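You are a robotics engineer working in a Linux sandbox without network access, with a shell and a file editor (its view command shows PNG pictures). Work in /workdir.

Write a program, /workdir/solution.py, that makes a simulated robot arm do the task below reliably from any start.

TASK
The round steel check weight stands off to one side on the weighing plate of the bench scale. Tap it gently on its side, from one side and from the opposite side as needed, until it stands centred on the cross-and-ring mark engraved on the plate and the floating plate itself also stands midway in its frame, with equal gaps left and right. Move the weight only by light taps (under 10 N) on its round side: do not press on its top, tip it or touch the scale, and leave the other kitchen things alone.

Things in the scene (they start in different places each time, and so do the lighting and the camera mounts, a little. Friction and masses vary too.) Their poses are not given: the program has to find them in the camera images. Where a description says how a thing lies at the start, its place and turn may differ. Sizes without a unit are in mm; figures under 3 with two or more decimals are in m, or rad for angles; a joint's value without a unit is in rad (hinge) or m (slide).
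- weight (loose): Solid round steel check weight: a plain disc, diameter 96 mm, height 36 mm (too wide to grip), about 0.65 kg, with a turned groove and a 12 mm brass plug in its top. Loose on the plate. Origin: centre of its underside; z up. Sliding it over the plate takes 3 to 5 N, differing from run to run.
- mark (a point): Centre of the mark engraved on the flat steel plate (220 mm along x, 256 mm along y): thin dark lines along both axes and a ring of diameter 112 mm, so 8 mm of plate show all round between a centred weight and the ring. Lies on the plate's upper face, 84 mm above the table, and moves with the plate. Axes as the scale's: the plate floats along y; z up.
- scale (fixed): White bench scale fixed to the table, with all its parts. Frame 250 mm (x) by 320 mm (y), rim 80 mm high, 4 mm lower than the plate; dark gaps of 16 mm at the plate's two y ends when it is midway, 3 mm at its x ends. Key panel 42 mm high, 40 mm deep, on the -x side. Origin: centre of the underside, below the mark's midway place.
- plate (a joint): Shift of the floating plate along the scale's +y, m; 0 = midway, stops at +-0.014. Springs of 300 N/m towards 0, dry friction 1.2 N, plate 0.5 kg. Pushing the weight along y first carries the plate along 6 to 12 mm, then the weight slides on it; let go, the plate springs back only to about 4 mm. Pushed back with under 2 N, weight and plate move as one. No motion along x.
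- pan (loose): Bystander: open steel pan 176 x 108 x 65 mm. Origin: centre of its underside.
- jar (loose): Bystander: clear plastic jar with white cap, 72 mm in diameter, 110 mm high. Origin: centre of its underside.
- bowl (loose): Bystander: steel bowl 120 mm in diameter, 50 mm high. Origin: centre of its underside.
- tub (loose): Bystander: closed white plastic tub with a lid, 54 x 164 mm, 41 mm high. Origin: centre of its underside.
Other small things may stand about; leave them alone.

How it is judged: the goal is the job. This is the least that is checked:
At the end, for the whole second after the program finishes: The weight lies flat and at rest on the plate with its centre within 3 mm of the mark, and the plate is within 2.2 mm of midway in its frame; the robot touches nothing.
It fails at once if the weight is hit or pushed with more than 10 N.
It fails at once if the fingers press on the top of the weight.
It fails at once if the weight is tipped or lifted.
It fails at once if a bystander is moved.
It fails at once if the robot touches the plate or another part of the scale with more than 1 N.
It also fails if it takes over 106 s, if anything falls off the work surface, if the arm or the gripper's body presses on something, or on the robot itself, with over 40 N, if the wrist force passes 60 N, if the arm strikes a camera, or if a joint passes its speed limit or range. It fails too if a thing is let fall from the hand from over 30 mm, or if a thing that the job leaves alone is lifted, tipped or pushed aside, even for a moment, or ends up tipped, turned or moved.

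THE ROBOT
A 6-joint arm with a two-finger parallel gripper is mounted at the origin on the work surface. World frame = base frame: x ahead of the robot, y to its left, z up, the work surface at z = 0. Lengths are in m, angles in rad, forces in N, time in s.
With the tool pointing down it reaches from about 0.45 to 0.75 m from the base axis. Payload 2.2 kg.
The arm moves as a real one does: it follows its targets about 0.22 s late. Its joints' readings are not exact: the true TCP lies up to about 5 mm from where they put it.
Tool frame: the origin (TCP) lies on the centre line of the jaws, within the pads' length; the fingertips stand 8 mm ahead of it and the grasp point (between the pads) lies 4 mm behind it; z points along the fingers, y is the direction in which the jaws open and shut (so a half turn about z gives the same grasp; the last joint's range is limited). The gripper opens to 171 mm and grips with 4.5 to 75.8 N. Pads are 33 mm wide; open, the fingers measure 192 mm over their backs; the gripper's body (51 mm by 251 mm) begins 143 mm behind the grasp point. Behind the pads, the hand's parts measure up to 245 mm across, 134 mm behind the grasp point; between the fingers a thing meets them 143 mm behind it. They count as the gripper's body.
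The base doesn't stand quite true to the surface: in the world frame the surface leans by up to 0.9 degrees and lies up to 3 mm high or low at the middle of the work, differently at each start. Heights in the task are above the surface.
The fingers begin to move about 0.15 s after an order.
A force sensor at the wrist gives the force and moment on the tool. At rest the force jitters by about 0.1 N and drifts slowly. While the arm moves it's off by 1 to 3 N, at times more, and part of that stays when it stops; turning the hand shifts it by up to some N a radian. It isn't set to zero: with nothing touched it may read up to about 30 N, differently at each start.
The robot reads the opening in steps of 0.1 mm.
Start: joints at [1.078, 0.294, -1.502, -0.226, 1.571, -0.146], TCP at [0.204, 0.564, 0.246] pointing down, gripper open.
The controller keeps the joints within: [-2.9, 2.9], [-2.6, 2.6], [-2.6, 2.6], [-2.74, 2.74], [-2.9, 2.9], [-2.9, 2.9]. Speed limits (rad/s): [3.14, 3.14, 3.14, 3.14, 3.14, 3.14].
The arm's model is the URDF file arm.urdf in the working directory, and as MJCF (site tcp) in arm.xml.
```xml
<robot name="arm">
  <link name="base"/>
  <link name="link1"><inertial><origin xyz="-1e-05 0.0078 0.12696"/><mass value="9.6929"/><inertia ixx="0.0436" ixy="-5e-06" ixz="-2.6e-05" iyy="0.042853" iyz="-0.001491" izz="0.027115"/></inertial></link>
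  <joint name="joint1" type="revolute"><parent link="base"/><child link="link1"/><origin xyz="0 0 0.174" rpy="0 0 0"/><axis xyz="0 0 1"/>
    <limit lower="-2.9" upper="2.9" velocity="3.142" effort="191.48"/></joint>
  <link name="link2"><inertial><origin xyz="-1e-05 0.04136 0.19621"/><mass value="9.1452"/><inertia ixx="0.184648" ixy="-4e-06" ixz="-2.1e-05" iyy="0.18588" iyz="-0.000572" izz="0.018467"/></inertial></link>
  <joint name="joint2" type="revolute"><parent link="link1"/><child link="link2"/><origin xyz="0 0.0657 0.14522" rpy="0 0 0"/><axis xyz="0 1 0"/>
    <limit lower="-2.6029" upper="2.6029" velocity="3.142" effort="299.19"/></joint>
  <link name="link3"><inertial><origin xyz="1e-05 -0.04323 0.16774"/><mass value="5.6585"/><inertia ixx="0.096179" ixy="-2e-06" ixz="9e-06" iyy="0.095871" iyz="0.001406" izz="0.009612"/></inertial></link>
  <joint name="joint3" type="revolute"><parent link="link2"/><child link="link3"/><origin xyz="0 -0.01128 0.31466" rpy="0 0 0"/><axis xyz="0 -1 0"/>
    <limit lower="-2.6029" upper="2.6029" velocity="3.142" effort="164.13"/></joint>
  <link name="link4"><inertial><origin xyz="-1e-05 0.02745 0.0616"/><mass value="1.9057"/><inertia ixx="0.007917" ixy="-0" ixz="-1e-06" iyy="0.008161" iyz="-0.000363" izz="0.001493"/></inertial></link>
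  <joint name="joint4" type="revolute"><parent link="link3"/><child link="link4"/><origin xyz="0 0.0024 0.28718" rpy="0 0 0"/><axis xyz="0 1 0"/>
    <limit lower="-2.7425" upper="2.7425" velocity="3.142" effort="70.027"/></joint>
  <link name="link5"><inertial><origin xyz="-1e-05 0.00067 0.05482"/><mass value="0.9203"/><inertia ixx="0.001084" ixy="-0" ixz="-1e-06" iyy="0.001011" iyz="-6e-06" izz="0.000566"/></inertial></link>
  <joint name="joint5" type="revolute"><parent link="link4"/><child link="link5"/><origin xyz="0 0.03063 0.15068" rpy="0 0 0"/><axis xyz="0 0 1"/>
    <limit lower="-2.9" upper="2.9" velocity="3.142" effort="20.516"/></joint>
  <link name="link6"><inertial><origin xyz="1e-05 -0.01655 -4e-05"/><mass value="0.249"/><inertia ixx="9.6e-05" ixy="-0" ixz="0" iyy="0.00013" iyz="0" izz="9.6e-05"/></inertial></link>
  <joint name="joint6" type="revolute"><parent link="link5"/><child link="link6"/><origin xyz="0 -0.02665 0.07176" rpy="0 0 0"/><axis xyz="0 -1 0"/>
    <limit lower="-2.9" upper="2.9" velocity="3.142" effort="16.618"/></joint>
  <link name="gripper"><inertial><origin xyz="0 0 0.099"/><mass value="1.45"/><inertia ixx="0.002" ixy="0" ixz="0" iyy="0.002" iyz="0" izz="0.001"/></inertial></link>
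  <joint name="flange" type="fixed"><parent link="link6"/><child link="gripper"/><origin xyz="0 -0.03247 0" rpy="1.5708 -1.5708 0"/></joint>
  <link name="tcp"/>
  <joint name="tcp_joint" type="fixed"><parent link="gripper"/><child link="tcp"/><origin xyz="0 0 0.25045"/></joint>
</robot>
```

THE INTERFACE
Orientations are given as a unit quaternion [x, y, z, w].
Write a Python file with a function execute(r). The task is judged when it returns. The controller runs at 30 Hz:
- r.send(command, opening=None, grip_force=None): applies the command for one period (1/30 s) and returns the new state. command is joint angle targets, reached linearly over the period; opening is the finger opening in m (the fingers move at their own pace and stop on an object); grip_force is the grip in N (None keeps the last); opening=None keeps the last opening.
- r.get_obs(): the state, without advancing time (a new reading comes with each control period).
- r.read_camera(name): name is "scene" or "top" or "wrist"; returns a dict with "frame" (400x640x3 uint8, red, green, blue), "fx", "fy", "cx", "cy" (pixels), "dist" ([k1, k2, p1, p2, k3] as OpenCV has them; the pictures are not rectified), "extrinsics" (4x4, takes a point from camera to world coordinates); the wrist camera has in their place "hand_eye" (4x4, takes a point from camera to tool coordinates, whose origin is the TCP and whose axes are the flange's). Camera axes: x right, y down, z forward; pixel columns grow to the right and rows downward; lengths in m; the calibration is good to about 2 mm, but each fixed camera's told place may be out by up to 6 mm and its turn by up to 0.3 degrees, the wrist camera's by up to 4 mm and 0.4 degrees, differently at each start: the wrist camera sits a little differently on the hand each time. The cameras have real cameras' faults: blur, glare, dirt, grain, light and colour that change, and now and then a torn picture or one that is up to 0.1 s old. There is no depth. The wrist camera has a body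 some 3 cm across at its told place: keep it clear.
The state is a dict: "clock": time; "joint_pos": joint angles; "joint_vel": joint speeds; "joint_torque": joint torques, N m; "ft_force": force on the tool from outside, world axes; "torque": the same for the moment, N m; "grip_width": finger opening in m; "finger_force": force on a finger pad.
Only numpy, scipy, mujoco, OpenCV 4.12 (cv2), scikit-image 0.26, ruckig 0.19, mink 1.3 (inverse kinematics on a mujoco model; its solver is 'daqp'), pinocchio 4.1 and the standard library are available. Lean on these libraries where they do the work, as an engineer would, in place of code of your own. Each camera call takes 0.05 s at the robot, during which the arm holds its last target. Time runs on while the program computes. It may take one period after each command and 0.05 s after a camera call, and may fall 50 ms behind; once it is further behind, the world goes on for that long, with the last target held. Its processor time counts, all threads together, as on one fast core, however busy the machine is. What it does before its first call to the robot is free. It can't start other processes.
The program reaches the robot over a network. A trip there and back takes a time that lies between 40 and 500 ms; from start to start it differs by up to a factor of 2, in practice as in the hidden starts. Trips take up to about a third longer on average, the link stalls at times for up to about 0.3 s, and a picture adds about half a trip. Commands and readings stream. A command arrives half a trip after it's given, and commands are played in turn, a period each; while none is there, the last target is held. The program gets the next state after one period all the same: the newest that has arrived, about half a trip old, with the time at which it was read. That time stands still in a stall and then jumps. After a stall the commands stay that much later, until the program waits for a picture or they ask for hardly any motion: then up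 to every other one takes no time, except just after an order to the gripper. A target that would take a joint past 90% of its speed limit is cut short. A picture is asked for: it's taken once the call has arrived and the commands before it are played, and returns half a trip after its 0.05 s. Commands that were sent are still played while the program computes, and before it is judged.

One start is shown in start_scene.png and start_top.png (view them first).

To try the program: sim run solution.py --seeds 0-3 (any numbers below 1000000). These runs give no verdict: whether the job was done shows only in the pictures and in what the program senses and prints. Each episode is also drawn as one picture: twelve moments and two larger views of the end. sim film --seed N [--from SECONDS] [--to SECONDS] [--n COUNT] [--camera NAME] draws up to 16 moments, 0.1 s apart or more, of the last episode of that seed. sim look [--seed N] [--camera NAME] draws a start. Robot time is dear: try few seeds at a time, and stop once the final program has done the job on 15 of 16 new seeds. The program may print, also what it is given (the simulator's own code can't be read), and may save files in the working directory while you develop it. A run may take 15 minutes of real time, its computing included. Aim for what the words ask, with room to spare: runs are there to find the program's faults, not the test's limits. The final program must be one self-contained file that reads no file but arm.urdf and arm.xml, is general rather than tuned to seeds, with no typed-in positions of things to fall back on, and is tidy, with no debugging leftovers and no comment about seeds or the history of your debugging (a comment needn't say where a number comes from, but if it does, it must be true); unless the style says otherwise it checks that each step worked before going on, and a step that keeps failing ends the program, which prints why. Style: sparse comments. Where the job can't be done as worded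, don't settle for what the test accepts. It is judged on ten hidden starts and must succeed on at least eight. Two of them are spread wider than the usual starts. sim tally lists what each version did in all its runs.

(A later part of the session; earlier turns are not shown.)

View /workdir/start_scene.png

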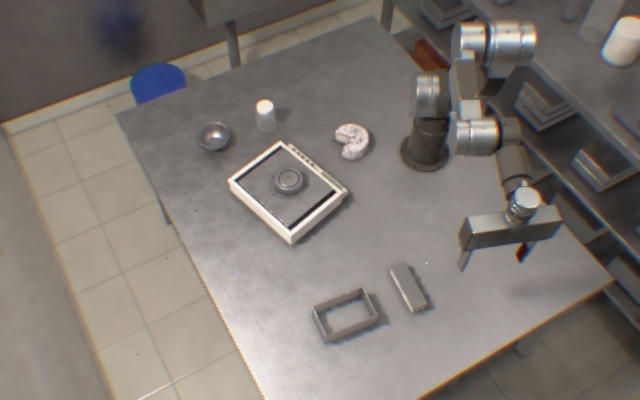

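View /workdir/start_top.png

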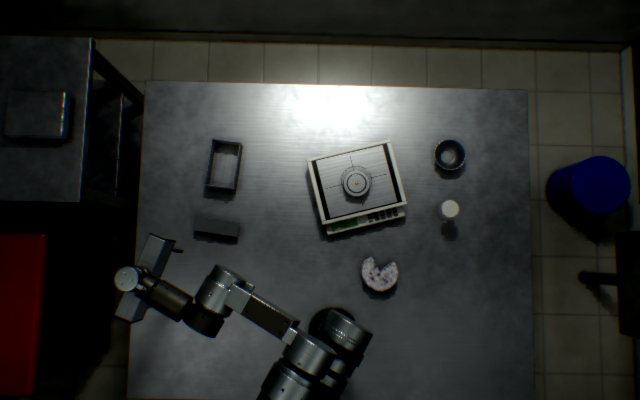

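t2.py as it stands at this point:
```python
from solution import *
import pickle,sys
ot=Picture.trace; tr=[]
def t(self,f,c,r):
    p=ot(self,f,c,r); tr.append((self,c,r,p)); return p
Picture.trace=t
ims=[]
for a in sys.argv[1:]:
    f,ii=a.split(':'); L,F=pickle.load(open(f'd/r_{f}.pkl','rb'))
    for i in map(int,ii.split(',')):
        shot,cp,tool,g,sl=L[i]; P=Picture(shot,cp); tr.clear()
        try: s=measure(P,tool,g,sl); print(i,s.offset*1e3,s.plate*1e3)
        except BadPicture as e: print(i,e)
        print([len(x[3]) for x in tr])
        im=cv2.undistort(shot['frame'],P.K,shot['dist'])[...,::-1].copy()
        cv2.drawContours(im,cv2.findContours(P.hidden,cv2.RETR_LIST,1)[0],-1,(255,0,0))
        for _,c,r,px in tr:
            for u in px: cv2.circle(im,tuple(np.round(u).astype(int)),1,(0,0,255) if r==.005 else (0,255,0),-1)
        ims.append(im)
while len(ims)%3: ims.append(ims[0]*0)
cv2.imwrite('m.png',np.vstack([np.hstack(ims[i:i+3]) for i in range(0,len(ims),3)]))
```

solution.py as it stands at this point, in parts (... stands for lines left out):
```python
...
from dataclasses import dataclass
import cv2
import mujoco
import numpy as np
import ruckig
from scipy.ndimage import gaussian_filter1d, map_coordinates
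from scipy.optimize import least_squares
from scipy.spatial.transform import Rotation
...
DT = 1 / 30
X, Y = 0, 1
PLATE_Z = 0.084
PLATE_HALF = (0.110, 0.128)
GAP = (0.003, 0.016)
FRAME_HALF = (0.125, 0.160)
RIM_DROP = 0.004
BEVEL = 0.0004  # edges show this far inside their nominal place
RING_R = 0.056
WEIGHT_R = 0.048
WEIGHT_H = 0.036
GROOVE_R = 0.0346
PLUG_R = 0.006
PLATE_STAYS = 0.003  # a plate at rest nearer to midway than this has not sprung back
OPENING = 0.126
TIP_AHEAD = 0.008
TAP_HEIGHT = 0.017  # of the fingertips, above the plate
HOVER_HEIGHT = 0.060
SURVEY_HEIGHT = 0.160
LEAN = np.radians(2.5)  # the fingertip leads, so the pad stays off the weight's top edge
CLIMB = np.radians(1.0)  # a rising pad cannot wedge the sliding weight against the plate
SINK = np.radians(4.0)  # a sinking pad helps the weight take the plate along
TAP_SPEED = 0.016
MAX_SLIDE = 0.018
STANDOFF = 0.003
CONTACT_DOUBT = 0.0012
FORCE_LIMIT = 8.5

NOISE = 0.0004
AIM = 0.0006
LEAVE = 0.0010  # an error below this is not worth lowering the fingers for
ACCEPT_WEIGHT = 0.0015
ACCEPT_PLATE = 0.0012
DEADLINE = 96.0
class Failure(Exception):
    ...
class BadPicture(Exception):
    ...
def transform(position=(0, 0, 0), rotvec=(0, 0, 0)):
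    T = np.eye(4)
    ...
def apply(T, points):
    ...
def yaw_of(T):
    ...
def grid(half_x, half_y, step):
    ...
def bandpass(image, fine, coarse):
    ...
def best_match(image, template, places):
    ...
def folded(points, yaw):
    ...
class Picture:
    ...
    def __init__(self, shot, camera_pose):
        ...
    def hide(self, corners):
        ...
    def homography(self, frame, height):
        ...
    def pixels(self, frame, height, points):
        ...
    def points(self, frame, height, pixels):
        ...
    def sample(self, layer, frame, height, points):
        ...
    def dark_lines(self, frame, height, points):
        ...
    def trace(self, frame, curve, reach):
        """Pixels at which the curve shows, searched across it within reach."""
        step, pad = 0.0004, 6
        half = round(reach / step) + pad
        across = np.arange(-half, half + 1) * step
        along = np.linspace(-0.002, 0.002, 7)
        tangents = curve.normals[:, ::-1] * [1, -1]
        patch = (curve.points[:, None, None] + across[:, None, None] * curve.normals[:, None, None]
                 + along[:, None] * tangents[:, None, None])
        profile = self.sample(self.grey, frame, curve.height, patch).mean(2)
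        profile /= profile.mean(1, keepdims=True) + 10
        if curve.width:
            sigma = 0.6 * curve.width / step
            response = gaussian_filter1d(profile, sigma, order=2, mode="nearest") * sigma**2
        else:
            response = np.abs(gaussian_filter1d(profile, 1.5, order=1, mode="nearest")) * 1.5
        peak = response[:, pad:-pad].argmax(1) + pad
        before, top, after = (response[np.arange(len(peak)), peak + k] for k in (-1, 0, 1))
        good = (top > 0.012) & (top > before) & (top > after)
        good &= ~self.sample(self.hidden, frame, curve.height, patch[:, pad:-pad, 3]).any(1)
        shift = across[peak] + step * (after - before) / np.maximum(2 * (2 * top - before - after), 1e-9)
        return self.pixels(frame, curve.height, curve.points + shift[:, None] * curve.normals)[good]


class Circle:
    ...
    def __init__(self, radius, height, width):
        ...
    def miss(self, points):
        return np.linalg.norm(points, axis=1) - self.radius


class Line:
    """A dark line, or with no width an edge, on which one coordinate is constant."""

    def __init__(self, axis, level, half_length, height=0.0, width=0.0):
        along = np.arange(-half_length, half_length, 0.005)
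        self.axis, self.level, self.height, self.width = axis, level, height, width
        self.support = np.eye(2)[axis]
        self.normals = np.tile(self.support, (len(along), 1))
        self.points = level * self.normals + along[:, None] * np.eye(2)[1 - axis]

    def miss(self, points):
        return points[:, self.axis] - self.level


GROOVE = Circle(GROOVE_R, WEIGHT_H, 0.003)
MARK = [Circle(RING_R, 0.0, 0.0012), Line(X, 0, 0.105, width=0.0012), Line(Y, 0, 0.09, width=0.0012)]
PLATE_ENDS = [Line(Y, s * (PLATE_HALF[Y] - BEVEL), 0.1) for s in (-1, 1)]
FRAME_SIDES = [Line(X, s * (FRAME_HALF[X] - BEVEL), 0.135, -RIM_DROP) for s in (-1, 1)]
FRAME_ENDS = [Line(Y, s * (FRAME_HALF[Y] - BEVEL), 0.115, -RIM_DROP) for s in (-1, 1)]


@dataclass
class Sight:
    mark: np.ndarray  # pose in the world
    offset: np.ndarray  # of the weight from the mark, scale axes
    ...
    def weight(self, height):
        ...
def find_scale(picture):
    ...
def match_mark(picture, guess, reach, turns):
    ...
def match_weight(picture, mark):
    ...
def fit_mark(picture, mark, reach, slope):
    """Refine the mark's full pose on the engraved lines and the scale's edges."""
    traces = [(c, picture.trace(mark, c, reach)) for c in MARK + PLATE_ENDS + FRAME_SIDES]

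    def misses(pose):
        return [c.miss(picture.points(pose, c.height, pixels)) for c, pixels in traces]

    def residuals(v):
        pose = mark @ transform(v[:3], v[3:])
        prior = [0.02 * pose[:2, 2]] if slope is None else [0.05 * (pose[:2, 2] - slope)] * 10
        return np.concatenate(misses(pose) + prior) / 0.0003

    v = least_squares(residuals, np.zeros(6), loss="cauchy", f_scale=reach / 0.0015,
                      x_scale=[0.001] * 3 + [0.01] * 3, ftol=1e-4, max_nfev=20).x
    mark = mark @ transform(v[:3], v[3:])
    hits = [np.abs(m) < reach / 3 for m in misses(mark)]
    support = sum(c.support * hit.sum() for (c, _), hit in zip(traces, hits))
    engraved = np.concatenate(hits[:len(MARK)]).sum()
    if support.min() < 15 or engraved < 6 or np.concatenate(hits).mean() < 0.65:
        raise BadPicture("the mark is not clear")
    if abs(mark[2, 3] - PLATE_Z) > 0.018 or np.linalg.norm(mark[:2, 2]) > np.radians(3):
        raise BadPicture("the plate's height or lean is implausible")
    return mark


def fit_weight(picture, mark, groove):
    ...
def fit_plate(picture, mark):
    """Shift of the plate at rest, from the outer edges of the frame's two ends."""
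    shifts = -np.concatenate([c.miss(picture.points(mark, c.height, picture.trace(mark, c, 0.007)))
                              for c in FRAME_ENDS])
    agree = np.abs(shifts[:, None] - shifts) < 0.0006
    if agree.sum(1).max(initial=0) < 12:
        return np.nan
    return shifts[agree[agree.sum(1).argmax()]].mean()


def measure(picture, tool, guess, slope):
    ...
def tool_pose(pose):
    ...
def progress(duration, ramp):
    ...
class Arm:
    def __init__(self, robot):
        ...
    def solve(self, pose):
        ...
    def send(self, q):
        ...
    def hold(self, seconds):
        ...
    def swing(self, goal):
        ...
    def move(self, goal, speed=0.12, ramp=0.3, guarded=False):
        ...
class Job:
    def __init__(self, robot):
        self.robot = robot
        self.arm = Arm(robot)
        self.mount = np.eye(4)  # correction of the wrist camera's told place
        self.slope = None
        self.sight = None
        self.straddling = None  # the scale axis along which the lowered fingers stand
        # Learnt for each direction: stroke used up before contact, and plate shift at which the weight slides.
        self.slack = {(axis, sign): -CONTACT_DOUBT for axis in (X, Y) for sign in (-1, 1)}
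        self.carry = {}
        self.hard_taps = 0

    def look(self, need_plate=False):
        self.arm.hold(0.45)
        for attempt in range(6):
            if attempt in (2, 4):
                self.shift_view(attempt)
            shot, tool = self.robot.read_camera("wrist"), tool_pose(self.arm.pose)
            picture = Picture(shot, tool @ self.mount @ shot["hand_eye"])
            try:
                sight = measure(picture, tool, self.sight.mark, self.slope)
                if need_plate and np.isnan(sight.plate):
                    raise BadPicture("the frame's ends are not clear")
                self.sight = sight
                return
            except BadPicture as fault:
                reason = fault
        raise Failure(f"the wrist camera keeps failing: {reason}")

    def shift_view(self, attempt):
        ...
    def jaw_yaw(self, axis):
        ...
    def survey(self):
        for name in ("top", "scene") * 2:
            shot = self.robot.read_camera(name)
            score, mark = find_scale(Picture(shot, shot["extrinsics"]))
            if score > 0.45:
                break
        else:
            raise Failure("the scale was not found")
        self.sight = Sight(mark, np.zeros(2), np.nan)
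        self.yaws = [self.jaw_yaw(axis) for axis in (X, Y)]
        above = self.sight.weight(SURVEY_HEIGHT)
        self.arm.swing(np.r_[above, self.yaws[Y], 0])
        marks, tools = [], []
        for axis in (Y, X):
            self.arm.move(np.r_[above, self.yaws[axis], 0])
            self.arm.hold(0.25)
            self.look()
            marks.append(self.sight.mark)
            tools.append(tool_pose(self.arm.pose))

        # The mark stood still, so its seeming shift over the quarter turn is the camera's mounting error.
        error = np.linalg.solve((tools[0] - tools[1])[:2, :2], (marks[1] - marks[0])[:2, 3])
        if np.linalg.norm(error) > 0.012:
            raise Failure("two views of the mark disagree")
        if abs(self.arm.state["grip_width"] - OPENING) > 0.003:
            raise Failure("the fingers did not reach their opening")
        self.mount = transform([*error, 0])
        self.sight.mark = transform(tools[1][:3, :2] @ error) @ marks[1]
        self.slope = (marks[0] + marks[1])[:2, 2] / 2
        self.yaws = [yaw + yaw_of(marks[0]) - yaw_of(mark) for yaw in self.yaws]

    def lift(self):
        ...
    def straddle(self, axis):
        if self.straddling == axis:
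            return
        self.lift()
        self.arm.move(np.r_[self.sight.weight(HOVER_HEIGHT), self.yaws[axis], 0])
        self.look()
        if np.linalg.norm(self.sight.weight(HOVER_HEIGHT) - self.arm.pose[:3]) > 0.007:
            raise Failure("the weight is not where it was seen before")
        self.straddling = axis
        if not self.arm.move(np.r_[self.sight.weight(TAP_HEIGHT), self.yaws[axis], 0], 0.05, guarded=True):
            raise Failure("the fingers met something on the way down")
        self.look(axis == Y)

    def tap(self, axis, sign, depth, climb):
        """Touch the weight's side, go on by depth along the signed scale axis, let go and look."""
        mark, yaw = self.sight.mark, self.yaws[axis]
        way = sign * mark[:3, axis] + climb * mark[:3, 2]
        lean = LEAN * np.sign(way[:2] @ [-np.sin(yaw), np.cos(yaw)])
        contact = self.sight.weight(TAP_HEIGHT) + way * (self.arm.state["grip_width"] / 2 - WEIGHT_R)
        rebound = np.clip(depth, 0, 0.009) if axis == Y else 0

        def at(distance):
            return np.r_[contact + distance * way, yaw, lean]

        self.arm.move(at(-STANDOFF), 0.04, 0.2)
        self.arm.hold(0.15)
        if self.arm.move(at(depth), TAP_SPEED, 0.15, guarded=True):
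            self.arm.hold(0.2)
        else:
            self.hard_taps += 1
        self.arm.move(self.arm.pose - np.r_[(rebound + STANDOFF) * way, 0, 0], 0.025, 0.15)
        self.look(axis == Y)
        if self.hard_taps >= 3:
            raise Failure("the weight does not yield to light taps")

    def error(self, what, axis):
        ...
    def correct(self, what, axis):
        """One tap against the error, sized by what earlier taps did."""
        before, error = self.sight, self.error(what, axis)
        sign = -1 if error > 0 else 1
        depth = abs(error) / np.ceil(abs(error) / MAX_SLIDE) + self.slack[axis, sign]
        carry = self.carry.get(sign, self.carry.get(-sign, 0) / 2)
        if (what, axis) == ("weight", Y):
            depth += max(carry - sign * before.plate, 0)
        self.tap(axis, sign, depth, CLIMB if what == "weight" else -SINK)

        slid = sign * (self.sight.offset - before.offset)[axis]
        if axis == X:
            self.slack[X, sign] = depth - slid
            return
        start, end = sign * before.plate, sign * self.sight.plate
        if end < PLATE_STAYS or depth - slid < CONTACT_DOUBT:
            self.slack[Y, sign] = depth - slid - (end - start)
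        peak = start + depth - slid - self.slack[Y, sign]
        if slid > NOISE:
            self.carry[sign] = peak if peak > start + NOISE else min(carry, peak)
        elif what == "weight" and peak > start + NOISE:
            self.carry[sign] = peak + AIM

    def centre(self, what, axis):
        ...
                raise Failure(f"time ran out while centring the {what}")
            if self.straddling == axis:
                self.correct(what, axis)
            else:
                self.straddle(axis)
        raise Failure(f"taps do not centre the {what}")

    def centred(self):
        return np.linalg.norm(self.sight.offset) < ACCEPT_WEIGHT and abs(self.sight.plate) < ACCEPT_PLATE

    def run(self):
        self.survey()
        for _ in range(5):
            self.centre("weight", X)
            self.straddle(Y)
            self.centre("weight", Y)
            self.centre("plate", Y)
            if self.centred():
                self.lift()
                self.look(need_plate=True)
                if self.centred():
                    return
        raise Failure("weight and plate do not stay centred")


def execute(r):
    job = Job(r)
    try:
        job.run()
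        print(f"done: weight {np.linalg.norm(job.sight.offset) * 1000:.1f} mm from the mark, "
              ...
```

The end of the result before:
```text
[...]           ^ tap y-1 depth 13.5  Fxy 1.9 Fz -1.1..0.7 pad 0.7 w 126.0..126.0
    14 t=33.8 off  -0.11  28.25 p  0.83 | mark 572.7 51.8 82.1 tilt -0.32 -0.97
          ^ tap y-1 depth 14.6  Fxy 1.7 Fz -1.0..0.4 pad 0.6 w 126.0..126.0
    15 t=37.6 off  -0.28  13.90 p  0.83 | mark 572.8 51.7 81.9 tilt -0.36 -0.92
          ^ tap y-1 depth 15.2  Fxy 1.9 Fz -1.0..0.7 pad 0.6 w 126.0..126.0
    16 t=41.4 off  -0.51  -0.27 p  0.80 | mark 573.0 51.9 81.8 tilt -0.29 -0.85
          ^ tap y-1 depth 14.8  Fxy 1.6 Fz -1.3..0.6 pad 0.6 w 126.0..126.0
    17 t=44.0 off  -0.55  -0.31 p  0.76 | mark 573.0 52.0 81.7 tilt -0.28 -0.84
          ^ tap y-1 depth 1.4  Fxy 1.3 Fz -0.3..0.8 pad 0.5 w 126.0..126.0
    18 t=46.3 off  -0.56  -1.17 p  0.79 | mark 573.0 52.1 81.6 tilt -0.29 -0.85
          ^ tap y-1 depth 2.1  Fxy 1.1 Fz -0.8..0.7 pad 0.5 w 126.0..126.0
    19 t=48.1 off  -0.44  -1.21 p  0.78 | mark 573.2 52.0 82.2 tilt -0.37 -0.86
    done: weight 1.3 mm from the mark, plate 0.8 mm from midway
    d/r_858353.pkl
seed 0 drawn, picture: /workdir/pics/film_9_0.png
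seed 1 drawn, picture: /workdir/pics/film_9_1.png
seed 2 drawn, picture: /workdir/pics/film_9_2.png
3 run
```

```bash
cd /workdir; python3 t2.py 364904:3,4,9,12 858353:6,7,12,16,19
```

View /workdir/m.png

View /workdir/pics/film_9_2.png

```text
3 [  2.59695564 -19.12380073] nan
[60, 5, 9, 3, 40, 0, 24, 25, 19, 9, 3, 40, 0, 17, 26, 0, 0]
4 the mark is not clear
[60, 2, 9, 3, 40, 0, 22, 27, 16, 9, 3, 40, 0, 19, 28]
9 [ -0.61767994 -17.75392492] nan
[60, 2, 9, 4, 40, 0, 22, 28, 15, 9, 4, 40, 0, 23, 28, 0, 0]
12 [ -1.19315423 -19.26526085] nan
[60, 5, 9, 4, 40, 0, 25, 24, 19, 8, 4, 40, 0, 18, 24, 0, 0]
6 [ 0.083248   54.20352236] 0.9404857016898145
[60, 27, 11, 24, 25, 25, 0, 54, 28, 12, 26, 26, 26, 0, 54, 27, 22]
7 [ 0.12938225 54.25004936] nan
[60, 26, 7, 19, 19, 19, 0, 52, 26, 7, 21, 24, 20, 0, 52, 0, 14]
12 [ 0.12470728 54.2487081 ] 1.1152360304712607
[60, 26, 9, 20, 19, 19, 0, 51, 27, 11, 22, 24, 21, 0, 52, 0, 15]
16 [-0.50820875 -0.27273339] 0.7993779764980306
[60, 19, 2, 10, 19, 23, 0, 54, 24, 3, 10, 20, 24, 0, 54, 25, 29]
19 [-0.4402134 -1.2061429] 0.7833600290675108
[60, 24, 7, 13, 20, 23, 0, 54, 29, 7, 13, 20, 23, 0, 54, 26, 26]
```

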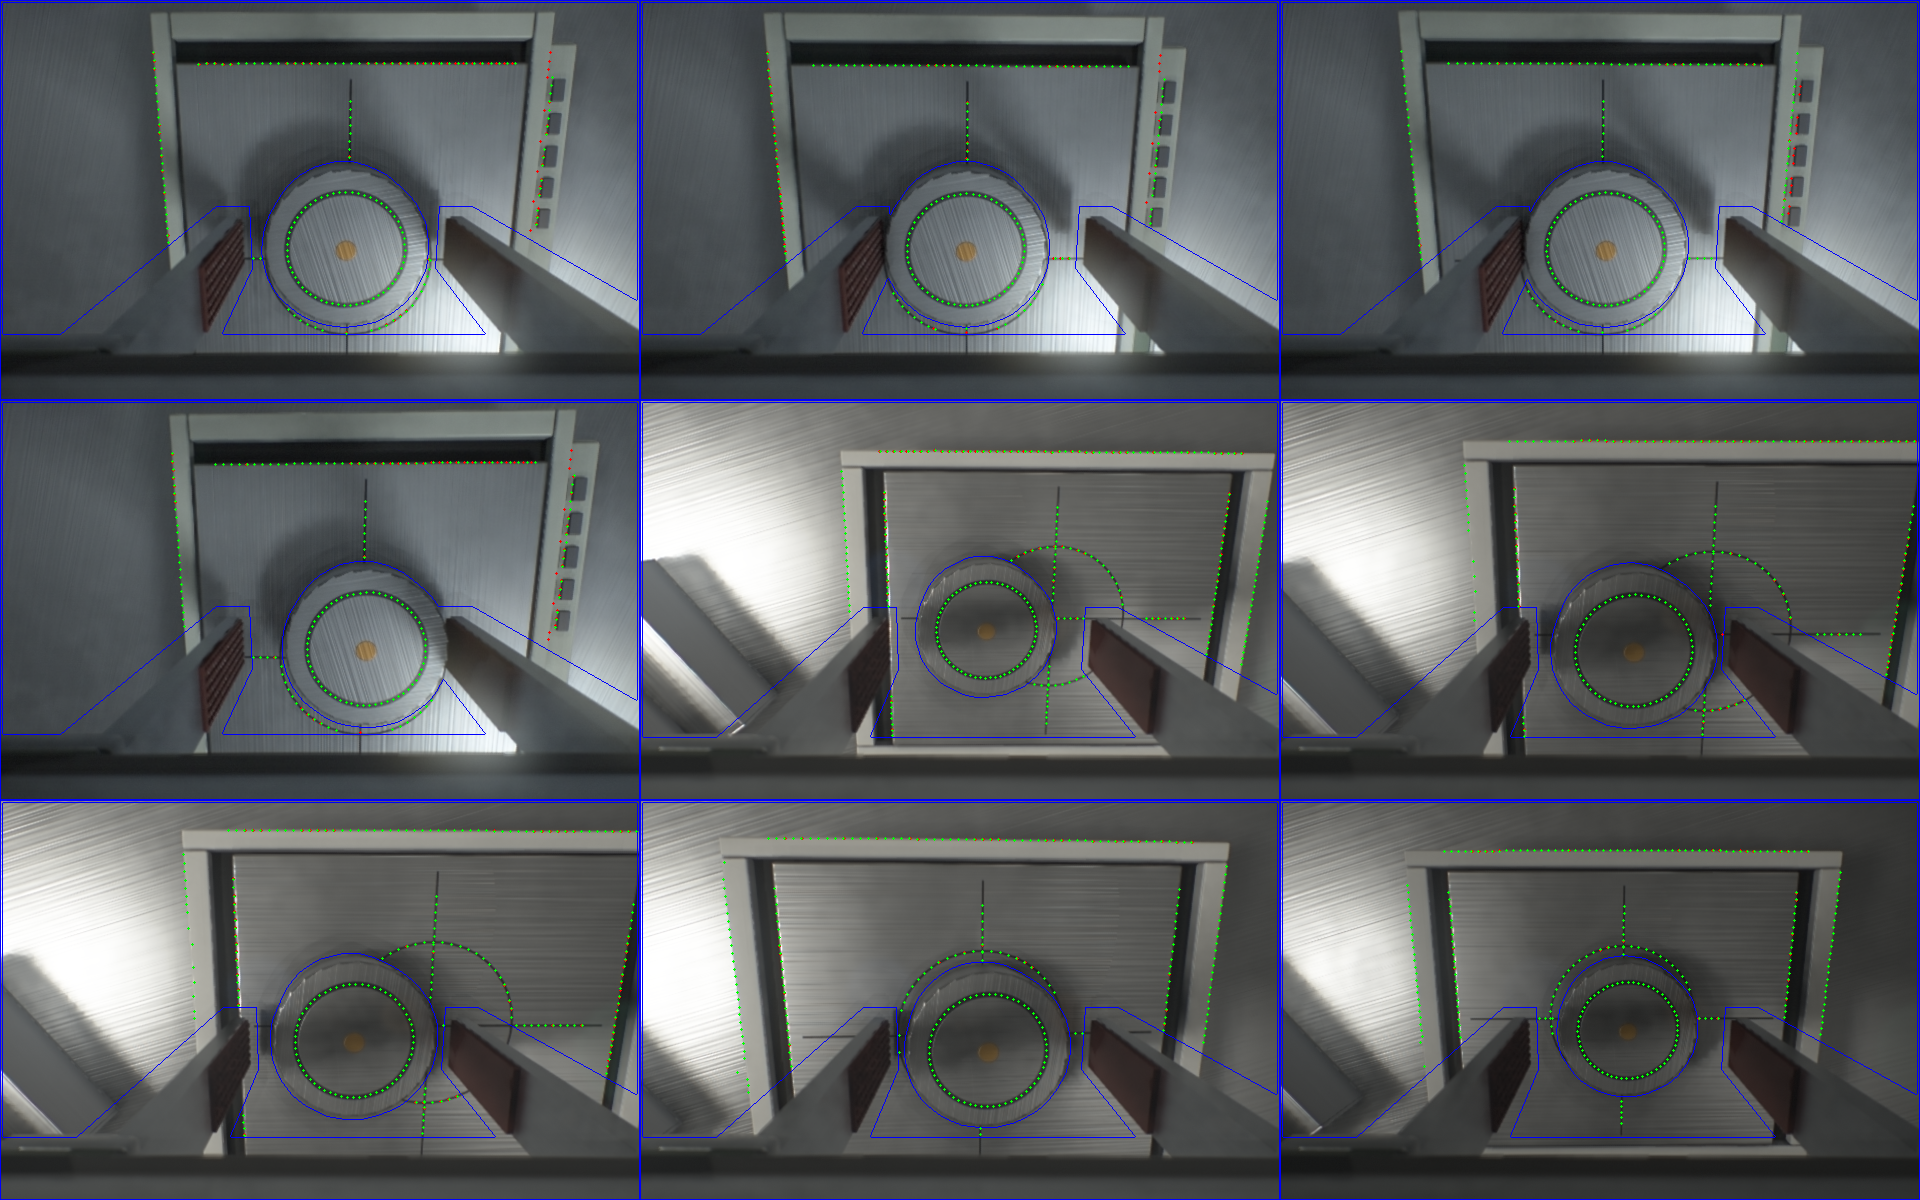

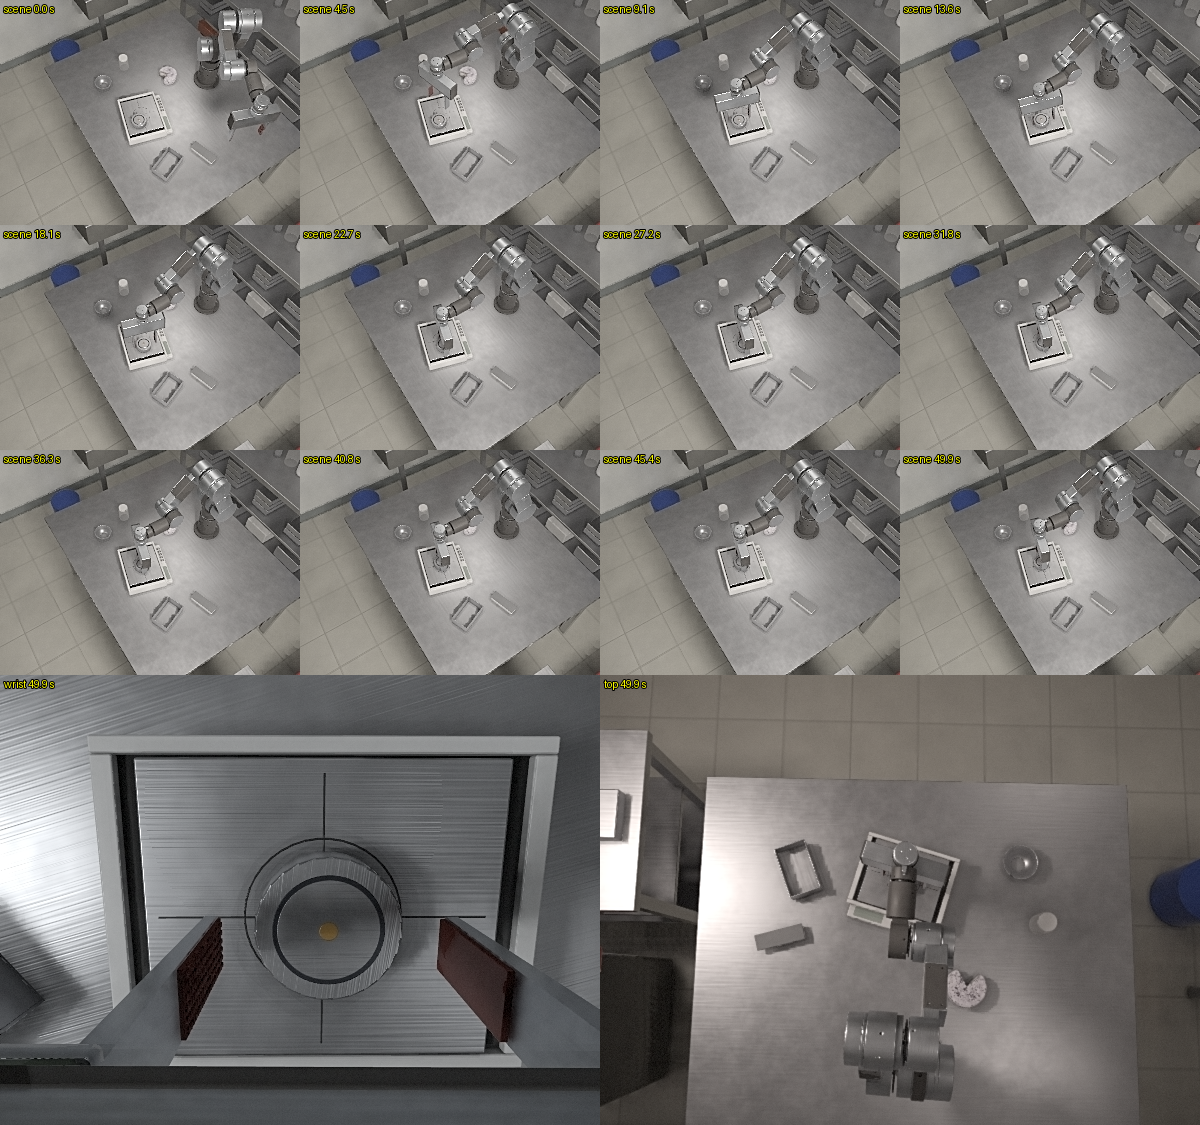

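```bash
cd /workdir; cat > ed.py <<'E'
s=open('solution.py').read()
def rep(a,b):
    global s
    assert s.count(a)==1,a
    s=s.replace(a,b)
def between(a,b,new):
    global s
    i=s.index(a); j=s.index(b,i); s=s[:i]+new+s[j:]
def save(): open('solution.py','w').write(s)
E
python3 - <<'E'
from ed import *
between("PLATE_ENDS =","FRAME_ENDS",'''PLATE_EDGES = [Line(axis, s * (PLATE_HALF[axis] - BEVEL), PLATE_HALF[1 - axis] - 0.01, brighter=-s)
               for axis in (X, Y) for s in (-1, 1)]
FRAME_BACK = Line(X, FRAME_HALF[X] - BEVEL, 0.135, -RIM_DROP)  # the front edge merges with the keys
''')
rep("MARK + PLATE_ENDS + FRAME_SIDES","MARK + PLATE_EDGES + [FRAME_BACK]")
rep("height=0.0, width=0.0):","height=0.0, width=0.0, brighter=0):")
rep("        self.support = np.eye(2)[axis]\n","        self.brighter = brighter  # side of an edge that is brighter; 0 if either may be\n        self.support = np.eye(2)[axis]\n")
rep('''            response = np.abs(gaussian_filter1d(profile, 1.5, order=1, mode="nearest")) * 1.5
''','''            rise = gaussian_filter1d(profile, 1.5, order=1, mode="nearest") * 1.5
            response = rise * curve.brighter if curve.brighter else np.abs(rise)
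''')
between("        prior = [0.02","    mark = mark @ transform(v",'''        miss = np.concatenate(misses(pose)) / (reach / 5)
        prior = pose[:2, 2] / 0.015 if slope is None else (pose[:2, 2] - slope) / 0.0015
        return np.r_[np.sign(miss) * np.sqrt(np.log1p(miss**2)), prior]

    v = least_squares(residuals, np.zeros(6), x_scale=[0.001] * 3 + [0.01] * 3, ftol=1e-4, max_nfev=25).x
''')
rep("SINK = np.radians(4.0)","SINK = np.radians(15.0)")
rep("CONTACT_DOUBT = 0.0012","MAX_SLACK = 0.0015")
rep("-CONTACT_DOUBT for","0.0 for"); rep("< CONTACT_DOUBT","< MAX_SLACK")
rep('''                if need_plate and np.isnan(sight.plate):
                    raise BadPicture("the frame's ends are not clear")
''','''                if np.isnan(sight.plate):
                    if need_frame:
                        raise BadPicture("the frame's ends are not clear")
                    sight.plate = self.sight.plate + (sight.mark - self.sight.mark)[:3, 3] @ sight.mark[:3, Y]
''')
rep("self, need_plate=False","self, need_frame=False"); rep("need_plate=True","need_frame=True")
rep("            self.look()\n            marks","            self.look(need_frame=axis == Y)\n            marks")
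import ed; ed.s=ed.s.replace("self.look(axis == Y)","self.look()")
between("    def centred(self)","        raise Failure(\"weight and plate",'''    def run(self):
        self.survey()
        for attempt in range(5):
            self.centre("weight", X)
            self.straddle(Y)
            self.centre("weight", Y)
            if attempt == 0 or abs(self.sight.plate) > LEAVE:
                self.centre("plate", Y)
            if abs(self.sight.offset[Y]) > LEAVE:
                continue
            self.lift()
            self.look(need_frame=True)
            if np.linalg.norm(self.sight.offset) < ACCEPT_WEIGHT and abs(self.sight.plate) < ACCEPT_PLATE:
                return
''')
save()
E
cat > t3.py <<'E'
from solution import *
import pickle,sys,glob
np.set_printoptions(precision=2,suppress=True,linewidth=200)
for f in sys.argv[1:]:
    L,F=pickle.load(open(f'd/r_{f}.pkl','rb')); print(f)
    for i,(shot,cp,tool,g,sl) in enumerate(L):
        P=Picture(shot,cp)
        try:
            s=measure(P,tool,g,sl); o=[]
            for c in MARK+PLATE_EDGES+[FRAME_BACK]+FRAME_ENDS:
                m=c.miss(P.points(s.mark,c.height,P.trace(s.mark,c,.006 if c in FRAME_ENDS else .0015)))*1e3; o.append('%2d:%5.2f'%(len(m),np.median(m)) if len(m) else ' '*8)
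            print('%2d %6.2f %6.2f p%5.2f z%.1f %5.2f %5.2f |'%(i,*s.offset*1e3,s.plate*1e3,s.mark[2,3]*1e3,*np.degrees(s.mark[:2,2])),*o)
        except BadPicture as e: print(i,e)
E
python3 t3.py 364904 858353 904965 199579
```

```text
364904
 0   3.63 -18.27 p-1.35 z81.7  0.51 -0.42 | 33: 0.23 20:-0.02 15:-0.11 46: 0.03 48:-0.02 21: 0.00 21:-0.06 54: 0.03 26: 1.28 23: 1.44
 1   3.82 -17.90 p-1.30 z81.7  0.53 -0.52 | 32: 0.36 20: 0.08 14: 0.06 48: 0.09 27:-0.29 40:-0.13 40:-0.01 31: 0.03 46: 1.27         
 2   3.53 -17.83 p-1.38 z82.0  0.83 -0.44 | 28: 0.40 15: 0.02  7: 0.07 21: 0.30 20:-0.30 40:-0.12          26:-0.01 46: 1.33         
 3   3.53 -17.58 p  nan z82.0  0.76 -0.38 | 18: 0.81  9:-0.06  3: 0.42 20: 0.12 20:-0.18 40:-0.04          26: 0.05                  
 4   1.99 -17.64 p  nan z82.2  0.81 -0.37 | 16: 0.77  9:-0.07  4: 0.33 19: 0.10 22:-0.23 40:-0.04          28: 0.06 18: 1.59         
 5   1.96 -17.57 p  nan z82.2  0.79 -0.36 | 17: 0.85  9:-0.08  4: 0.34 19: 0.12 22:-0.24 40:-0.05          28: 0.06 13: 1.72         
 6   1.92 -17.45 p-1.55 z82.1  0.77 -0.30 |  5: 0.81  8:-0.09  4: 0.44 18: 0.06 21:-0.22 40:-0.01          27: 0.08 46: 1.56         
 7   1.95 -17.56 p-1.44 z82.1  0.77 -0.31 |  6: 0.81  8:-0.08  4: 0.35 18: 0.08 21:-0.18 40:-0.03          27: 0.10 46: 1.49         
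 8   1.98 -17.67 p  nan z82.3  0.80 -0.39 | 22: 0.70 10:-0.06  4: 0.23 20: 0.17 23:-0.31 40:-0.06          29: 0.04                  
 9  -0.64 -17.57 p  nan z82.1  0.80 -0.36 | 16: 0.85  9:-0.07  4: 0.36 20: 0.11 23:-0.26 40:-0.06          28: 0.06                  
10  -0.68 -17.53 p  nan z82.3  0.79 -0.35 | 18: 0.69  9:-0.13  4: 0.45 21: 0.08 19:-0.23 40:-0.05          24: 0.04                  
11  -0.73 -17.60 p  nan z82.4  0.80 -0.36 | 18: 0.59  9:-0.14  4: 0.44 20: 0.09 18:-0.21 40:-0.05          24: 0.02                  
12  -0.43 -17.52 p  nan z82.4  0.79 -0.35 | 18: 0.70  9:-0.12  4: 0.37 21: 0.09 18:-0.21 40:-0.08          24: 0.02                  
13   1.23 -17.56 p  nan z82.3  0.76 -0.36 | 15: 0.76  9:-0.13  4: 0.34 21: 0.10 18:-0.25 40:-0.05          24: 0.02 17: 1.21         
14   1.12 -18.20 p-1.52 z82.3  0.83 -0.19 | 24: 0.19  9:-0.05 14:-0.10          48:-0.03 21: 0.02 25:-0.05 54: 0.05 24: 1.27 28: 1.71
15   1.05 -18.18 p-1.60 z82.3  0.82 -0.19 | 21: 0.20  4:-0.11  9:-0.08          48:-0.03 18: 0.01 25:-0.05 54:-0.00 24: 1.35 30: 1.79
16   0.98 -11.61 p 1.02 z82.5  0.82 -0.20 | 22: 0.19  4:-0.14  9:-0.10          48:-0.02 19: 0.03 23:-0.03 54: 0.02 25:-1.24 28:-0.83
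17   0.86   0.04 p 1.05 z82.3  0.80 -0.24 | 27: 0.16  3:-0.24  8:-0.09          48:-0.19 20: 0.03 21: 0.00 54: 0.06 26:-1.27 26:-0.82
18   0.87   0.06 p 0.98 z82.3  0.85 -0.24 | 23: 0.16  5:-0.23  8:-0.09          48:-0.01 18: 0.03 24:-0.00 54:-0.01 24:-1.22 29:-0.78
19   0.87   0.05 p 1.00 z82.6  0.84 -0.22 | 23: 0.16  5:-0.25  8:-0.06          48:-0.00 19: 0.03 24:-0.01 54:-0.03 25:-1.24 29:-0.80
20   0.84  -0.01 p 0.04 z82.3  0.84 -0.23 | 22: 0.14  4:-0.28  8:-0.07          48:-0.01 19: 0.04 24:-0.01 54:-0.04 25:-0.29 28: 0.17
21   0.96  -0.04 p 0.13 z82.6  0.80 -0.24 | 28: 0.20  7:-0.19 12:-0.07          48:-0.10 20: 0.03 22:-0.02 54: 0.03 26:-0.31 26:-0.00
858353
 0  32.10  53.85 p 0.01 z81.7 -1.10 -0.43 | 41: 0.40 23:-0.10 36:-0.03 47: 0.03 48:-0.02 20: 0.45 18: 0.06 54: 0.06 23: 0.08  5:-0.77
 1  31.41  53.62 p 0.10 z81.6 -0.25 -0.81 | 41: 0.36 25: 0.07 27:-0.30 24: 0.30 48:-0.43 40: 0.02 40: 0.39 38: 0.04          46:-0.11
 2  31.54  52.80 p 0.34 z80.7 -0.42 -0.81 | 17: 1.19 12: 0.00 10:-1.22 19: 0.05 23:-0.16          40: 0.05 23: 0.03          46:-0.34
3 the mark is not clear
 4  16.79  53.27 p 0.03 z81.2 -0.43 -0.78 | 14: 0.33  2: 0.02 14:-0.87 14: 0.11 11:-0.32          40: 0.05 16: 0.04          46:-0.03
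 5   0.26  53.56 p 0.26 z82.4 -0.32 -0.81 | 14: 0.10  1: 0.07 15:-0.18 11: 1.07 13:-0.47          40: 0.05 17:-0.02          46:-0.30
 6   0.13  54.18 p 0.92 z82.6 -0.39 -1.02 | 28: 0.23 12:-0.14 26:-0.04          48:-0.07 26: 0.07 26: 0.01 54: 0.04 29:-0.86 22:-1.04
 7   0.23  54.25 p  nan z82.2 -0.39 -0.99 | 26: 0.30  7:-0.22 21: 0.00          48:-0.07 24: 0.08 20:-0.02 52: 0.06          15:-1.25
 8   0.15  54.24 p  nan z82.5 -0.38 -1.00 | 26: 0.28  7:-0.20 21:-0.00          48:-0.02 24: 0.07 20:-0.06 52: 0.05          15:-1.19
 9   0.07  54.23 p  nan z82.5 -0.37 -1.00 | 25: 0.22  6:-0.36 20:-0.01          48:-0.04 24: 0.06 18:-0.02 52: 0.04          14:-1.16
10   0.14  54.25 p  nan z82.5 -0.40 -0.99 | 25: 0.22  6:-0.40 20:-0.01          48:-0.03 24: 0.04 18:-0.03 52: 0.06          13:-1.23
11   0.25  54.26 p  nan z82.5 -0.42 -0.99 | 26: 0.31 10:-0.07 22:-0.00          48:-0.11 24: 0.07 21:-0.04 51: 0.08          15:-1.18
12   0.20  54.25 p 1.10 z82.5 -0.39 -0.99 | 27: 0.29 11:-0.04 22:-0.00          48:-0.06 24: 0.07 21:-0.02 51: 0.06          16:-1.14
13   0.17  41.76 p 0.83 z82.2 -0.40 -0.95 | 24: 0.28  7:-0.22 15: 0.01          48:-0.08 24: 0.04 17:-0.01 54: 0.06 16:-0.86 21:-0.78
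14  -0.02  28.24 p 0.83 z82.1 -0.38 -0.94 | 22: 0.21  4:-0.10 11: 0.03          48:-0.07 22: 0.04 19: 0.00 54: 0.05 28:-0.89 24:-0.79
15  -0.17  13.93 p 0.83 z81.9 -0.42 -0.92 | 20: 0.15  3:-0.24 10: 0.04          48:-0.09 21: 0.02 21: 0.02 54: 0.07 27:-0.85 26:-0.82
16  -0.39  -0.26 p 0.81 z81.8 -0.37 -0.85 | 24: 0.16  3:-0.38 10:-0.06          48:-0.11 19: 0.00 24: 0.01 54: 0.06 25:-0.84 29:-0.87
17  -0.45  -0.29 p 0.77 z81.7 -0.36 -0.84 | 23: 0.13  6:-0.36 10:-0.01          48:-0.09 19: 0.00 25:-0.02 54: 0.07 25:-0.84 31:-0.74
18  -0.45  -1.14 p 0.79 z81.6 -0.37 -0.85 | 22: 0.13  5:-0.38 10:-0.06          48:-0.10 19:-0.01 25:-0.00 54: 0.07 25:-0.83 30:-0.85
19  -0.37  -1.20 p 0.79 z82.1 -0.40 -0.85 | 29: 0.14  7:-0.30 13:-0.09          48:-0.04 20: 0.01 23:-0.02 54: 0.05 26:-0.81 26:-0.80
904965
 0   3.63 -41.91 p 2.37 z85.7 -0.40 -1.29 | 38: 0.13 16:-0.11 23:-0.02 45: 0.04 48:-0.10 21: 0.03 20:-0.14 54: 0.13 25:-2.51 17:-2.16
 1   3.77 -42.34 p 1.59 z85.9  0.34 -0.87 | 39: 0.07 19: 0.03 25:-0.20 25: 0.18 33:-0.39 40: 0.01 40: 0.08 36: 0.07          36:-1.61
 2   3.72 -42.13 p  nan z85.6  0.36 -1.01 | 39: 0.26 19: 0.03 24: 0.04 32: 0.11 29:-0.34 36:-0.09          31: 0.03                  
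 3   3.69 -42.45 p  nan z85.4  0.21 -1.31 | 39: 0.25 19: 0.00 24:-0.09 29: 0.06 27:-0.32                   29: 0.10                  
 4   2.15 -42.41 p  nan z85.6  0.22 -1.29 | 39: 0.26 19: 0.02 24:-0.14 27: 0.07 28:-0.42                   30: 0.10                  
 5   0.21 -42.46 p  nan z85.5  0.23 -1.30 | 38: 0.29 19: 0.03 25:-0.15 27: 0.06 28:-0.37                   31: 0.14                  
 6  -0.30 -42.00 p 2.25 z86.2  0.21 -1.36 | 25: 0.09 11:-0.18 21: 0.01          48: 0.09 26: 0.01 30:-0.17 54: 0.03 22:-2.41 22:-1.96
 7  -0.21 -42.07 p 2.25 z86.2  0.17 -1.30 | 26: 0.11  9:-0.21 17: 0.04          48:-0.13 21: 0.04 30:-0.13 54: 0.15 21:-2.52 19:-1.95
 8  -0.40 -30.48 p 2.25 z86.5  0.18 -1.31 | 23: 0.05  7:-0.18 14: 0.08          48:-0.24 17: 0.06 27:-0.12 54: 0.16 23:-2.46 17:-1.94
 9  -0.47 -15.14 p 2.25 z86.2  0.19 -1.32 | 21:-0.01  4:-0.15 10: 0.09          48:-0.05 19: 0.04 24:-0.09 54: 0.14 25:-2.53 16:-1.91
10  -0.45  -0.45 p 2.29 z86.0  0.16 -1.33 | 27: 0.08  3:-0.12 10: 0.05          48:-0.19 20: 0.01 22:-0.08 54: 0.16 27:-2.59 15:-1.79
11  -0.46  -0.48 p 0.67 z86.1  0.15 -1.33 | 22: 0.02  4:-0.35  8: 0.11          48:-0.19 19: 0.01 25:-0.07 54: 0.15 25:-0.92 14:-0.25
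12  -0.46  -0.50 p 0.66 z86.1  0.16 -1.34 | 23: 0.04  5:-0.35  9: 0.12          48:-0.19 18: 0.02 25:-0.06 54: 0.17 25:-0.92 14:-0.26
13  -0.48  -0.94 p 0.58 z86.0  0.15 -1.34 | 22: 0.04  4:-0.38  8: 0.08          48:-0.19 19: 0.02 25:-0.05 54: 0.16 25:-0.76 14:-0.08
14  -0.49  -0.97 p 0.49 z86.3  0.20 -1.35 | 29: 0.10  8:-0.26 13: 0.03          48:-0.01 20: 0.02 23:-0.10 54: 0.01 26:-0.73 18:-0.12
199579
 0 -21.29 -42.14 p-3.06 z82.7 -1.71 -0.70 | 39: 0.08 23:-0.30 22:-0.03 43: 0.06 48:-0.07 24: 0.14 22:-0.22 54: 0.17 24: 3.28 28: 2.83
 1 -21.38 -42.42 p-3.56 z82.4 -0.95 -0.25 | 40: 0.12 21:-0.06 24:-0.23 27: 0.23 34:-0.37 40: 0.01 40: 0.15 35: 0.11          43: 3.58
 2 -21.45 -42.16 p  nan z81.9 -0.78 -0.37 | 39: 0.43 20:-0.04 24:-0.04 29: 0.10 32:-0.46 38:-0.08          32: 0.04                  
 3 -21.27 -42.42 p  nan z82.1 -0.88 -0.57 | 34: 0.40 20: 0.02 24:-0.14 25: 0.05 29:-0.48                   29: 0.13                  
 4 -11.84 -42.18 p  nan z82.6 -0.91 -0.59 | 39: 0.39 19:-0.02 24:-0.12 28: 0.06 27:-0.48                   28: 0.09                  
 5   0.00 -41.82 p  nan z82.6 -0.93 -0.58 | 38: 0.41 19:-0.02 25:-0.13 30: 0.07 26:-0.39                   27: 0.16                  
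 6  -0.39 -41.44 p-3.09 z83.7 -0.84 -0.63 | 26: 0.03 12:-0.26 21:-0.01          48:-0.08 27: 0.08 29:-0.11 52: 0.29 21: 3.15 35: 3.09
 7  -0.43 -41.51 p-3.01 z83.4 -0.80 -0.67 | 24: 0.04  9:-0.24 16:-0.04          48:-0.10 20: 0.09 29:-0.08 54: 0.26 21: 3.02 34: 3.02
 8  -0.48 -22.84 p-0.70 z83.1 -0.83 -0.66 | 22: 0.03  4:-0.37 10:-0.05          48:-0.10 18: 0.04 25:-0.09 54: 0.23 24: 0.64 31: 0.75
 9  -0.53 -22.82 p-0.75 z83.2 -0.82 -0.67 | 22:-0.00  4:-0.38 10:-0.07          48:-0.09 18: 0.05 25:-0.09 39: 0.26 24: 0.58 29: 0.88
10  -0.64 -12.29 p-0.02 z83.3 -0.85 -0.68 | 24: 0.01  2:-0.43  9:-0.10          48:-0.10 19: 0.06 24:-0.05 54: 0.18 25:-0.06 29: 0.07
11  -0.67 -12.28 p-0.00 z83.3 -0.84 -0.69 | 23:-0.02  2:-0.44  9:-0.05          48:-0.10 19: 0.04 24:-0.05 54: 0.15 25:-0.06 30: 0.05
12  -0.72 -12.29 p-0.01 z83.2 -0.86 -0.69 | 23:-0.05  3:-0.43  8:-0.04          48:-0.12 18: 0.08 22:-0.08 52: 0.17 24:-0.05 27: 0.04
13  -0.70 -12.29 p-0.02 z83.2 -0.86 -0.68 | 22:-0.03  3:-0.37  8:-0.05          48:-0.13 18: 0.07 22:-0.08 52: 0.20 24:-0.05 27: 0.04
14  -0.61 -12.29 p-0.06 z83.2 -0.85 -0.70 | 23:-0.02  4:-0.36 10:-0.05          48:-0.12 20: 0.06 25:-0.07 49: 0.20 26:-0.06 28: 0.17
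15  -0.74   0.17 p-0.00 z83.0 -0.85 -0.71 | 28:-0.03  3:-0.41  8:-0.05          48:-0.09 21: 0.03 22:-0.05 54: 0.15 26:-0.14 27: 0.11
16  -0.73   0.16 p-0.02 z83.0 -0.86 -0.71 | 28:-0.03  3:-0.41  8:-0.05          48:-0.08 21: 0.04 22:-0.05 54: 0.15 26:-0.12 27: 0.13
17  -0.85   0.17 p-0.05 z83.0 -0.87 -0.72 | 29:-0.07  3:-0.53  8:-0.06          48:-0.10 19: 0.07 21:-0.04 40: 0.20 25:-0.21 23: 0.33
18  -0.82   0.16 p-0.04 z83.0 -0.88 -0.73 | 29:-0.09  3:-0.52  8:-0.03          48:-0.13 19: 0.07 21:-0.06 50: 0.19 25:-0.13 25: 0.22
19  -0.66   0.12 p-0.02 z83.0 -0.87 -0.70 | 28: 0.02  3:-0.33 10:-0.03          48:-0.18 22: 0.03 23:-0.04 54: 0.23 28:-0.11 28: 0.15
20  -0.67   0.13 p-0.02 z83.0 -0.86 -0.70 | 28: 0.03  3:-0.36  9:-0.05          48:-0.17 22: 0.04 23:-0.04 54: 0.28 28:-0.12 28: 0.16
```

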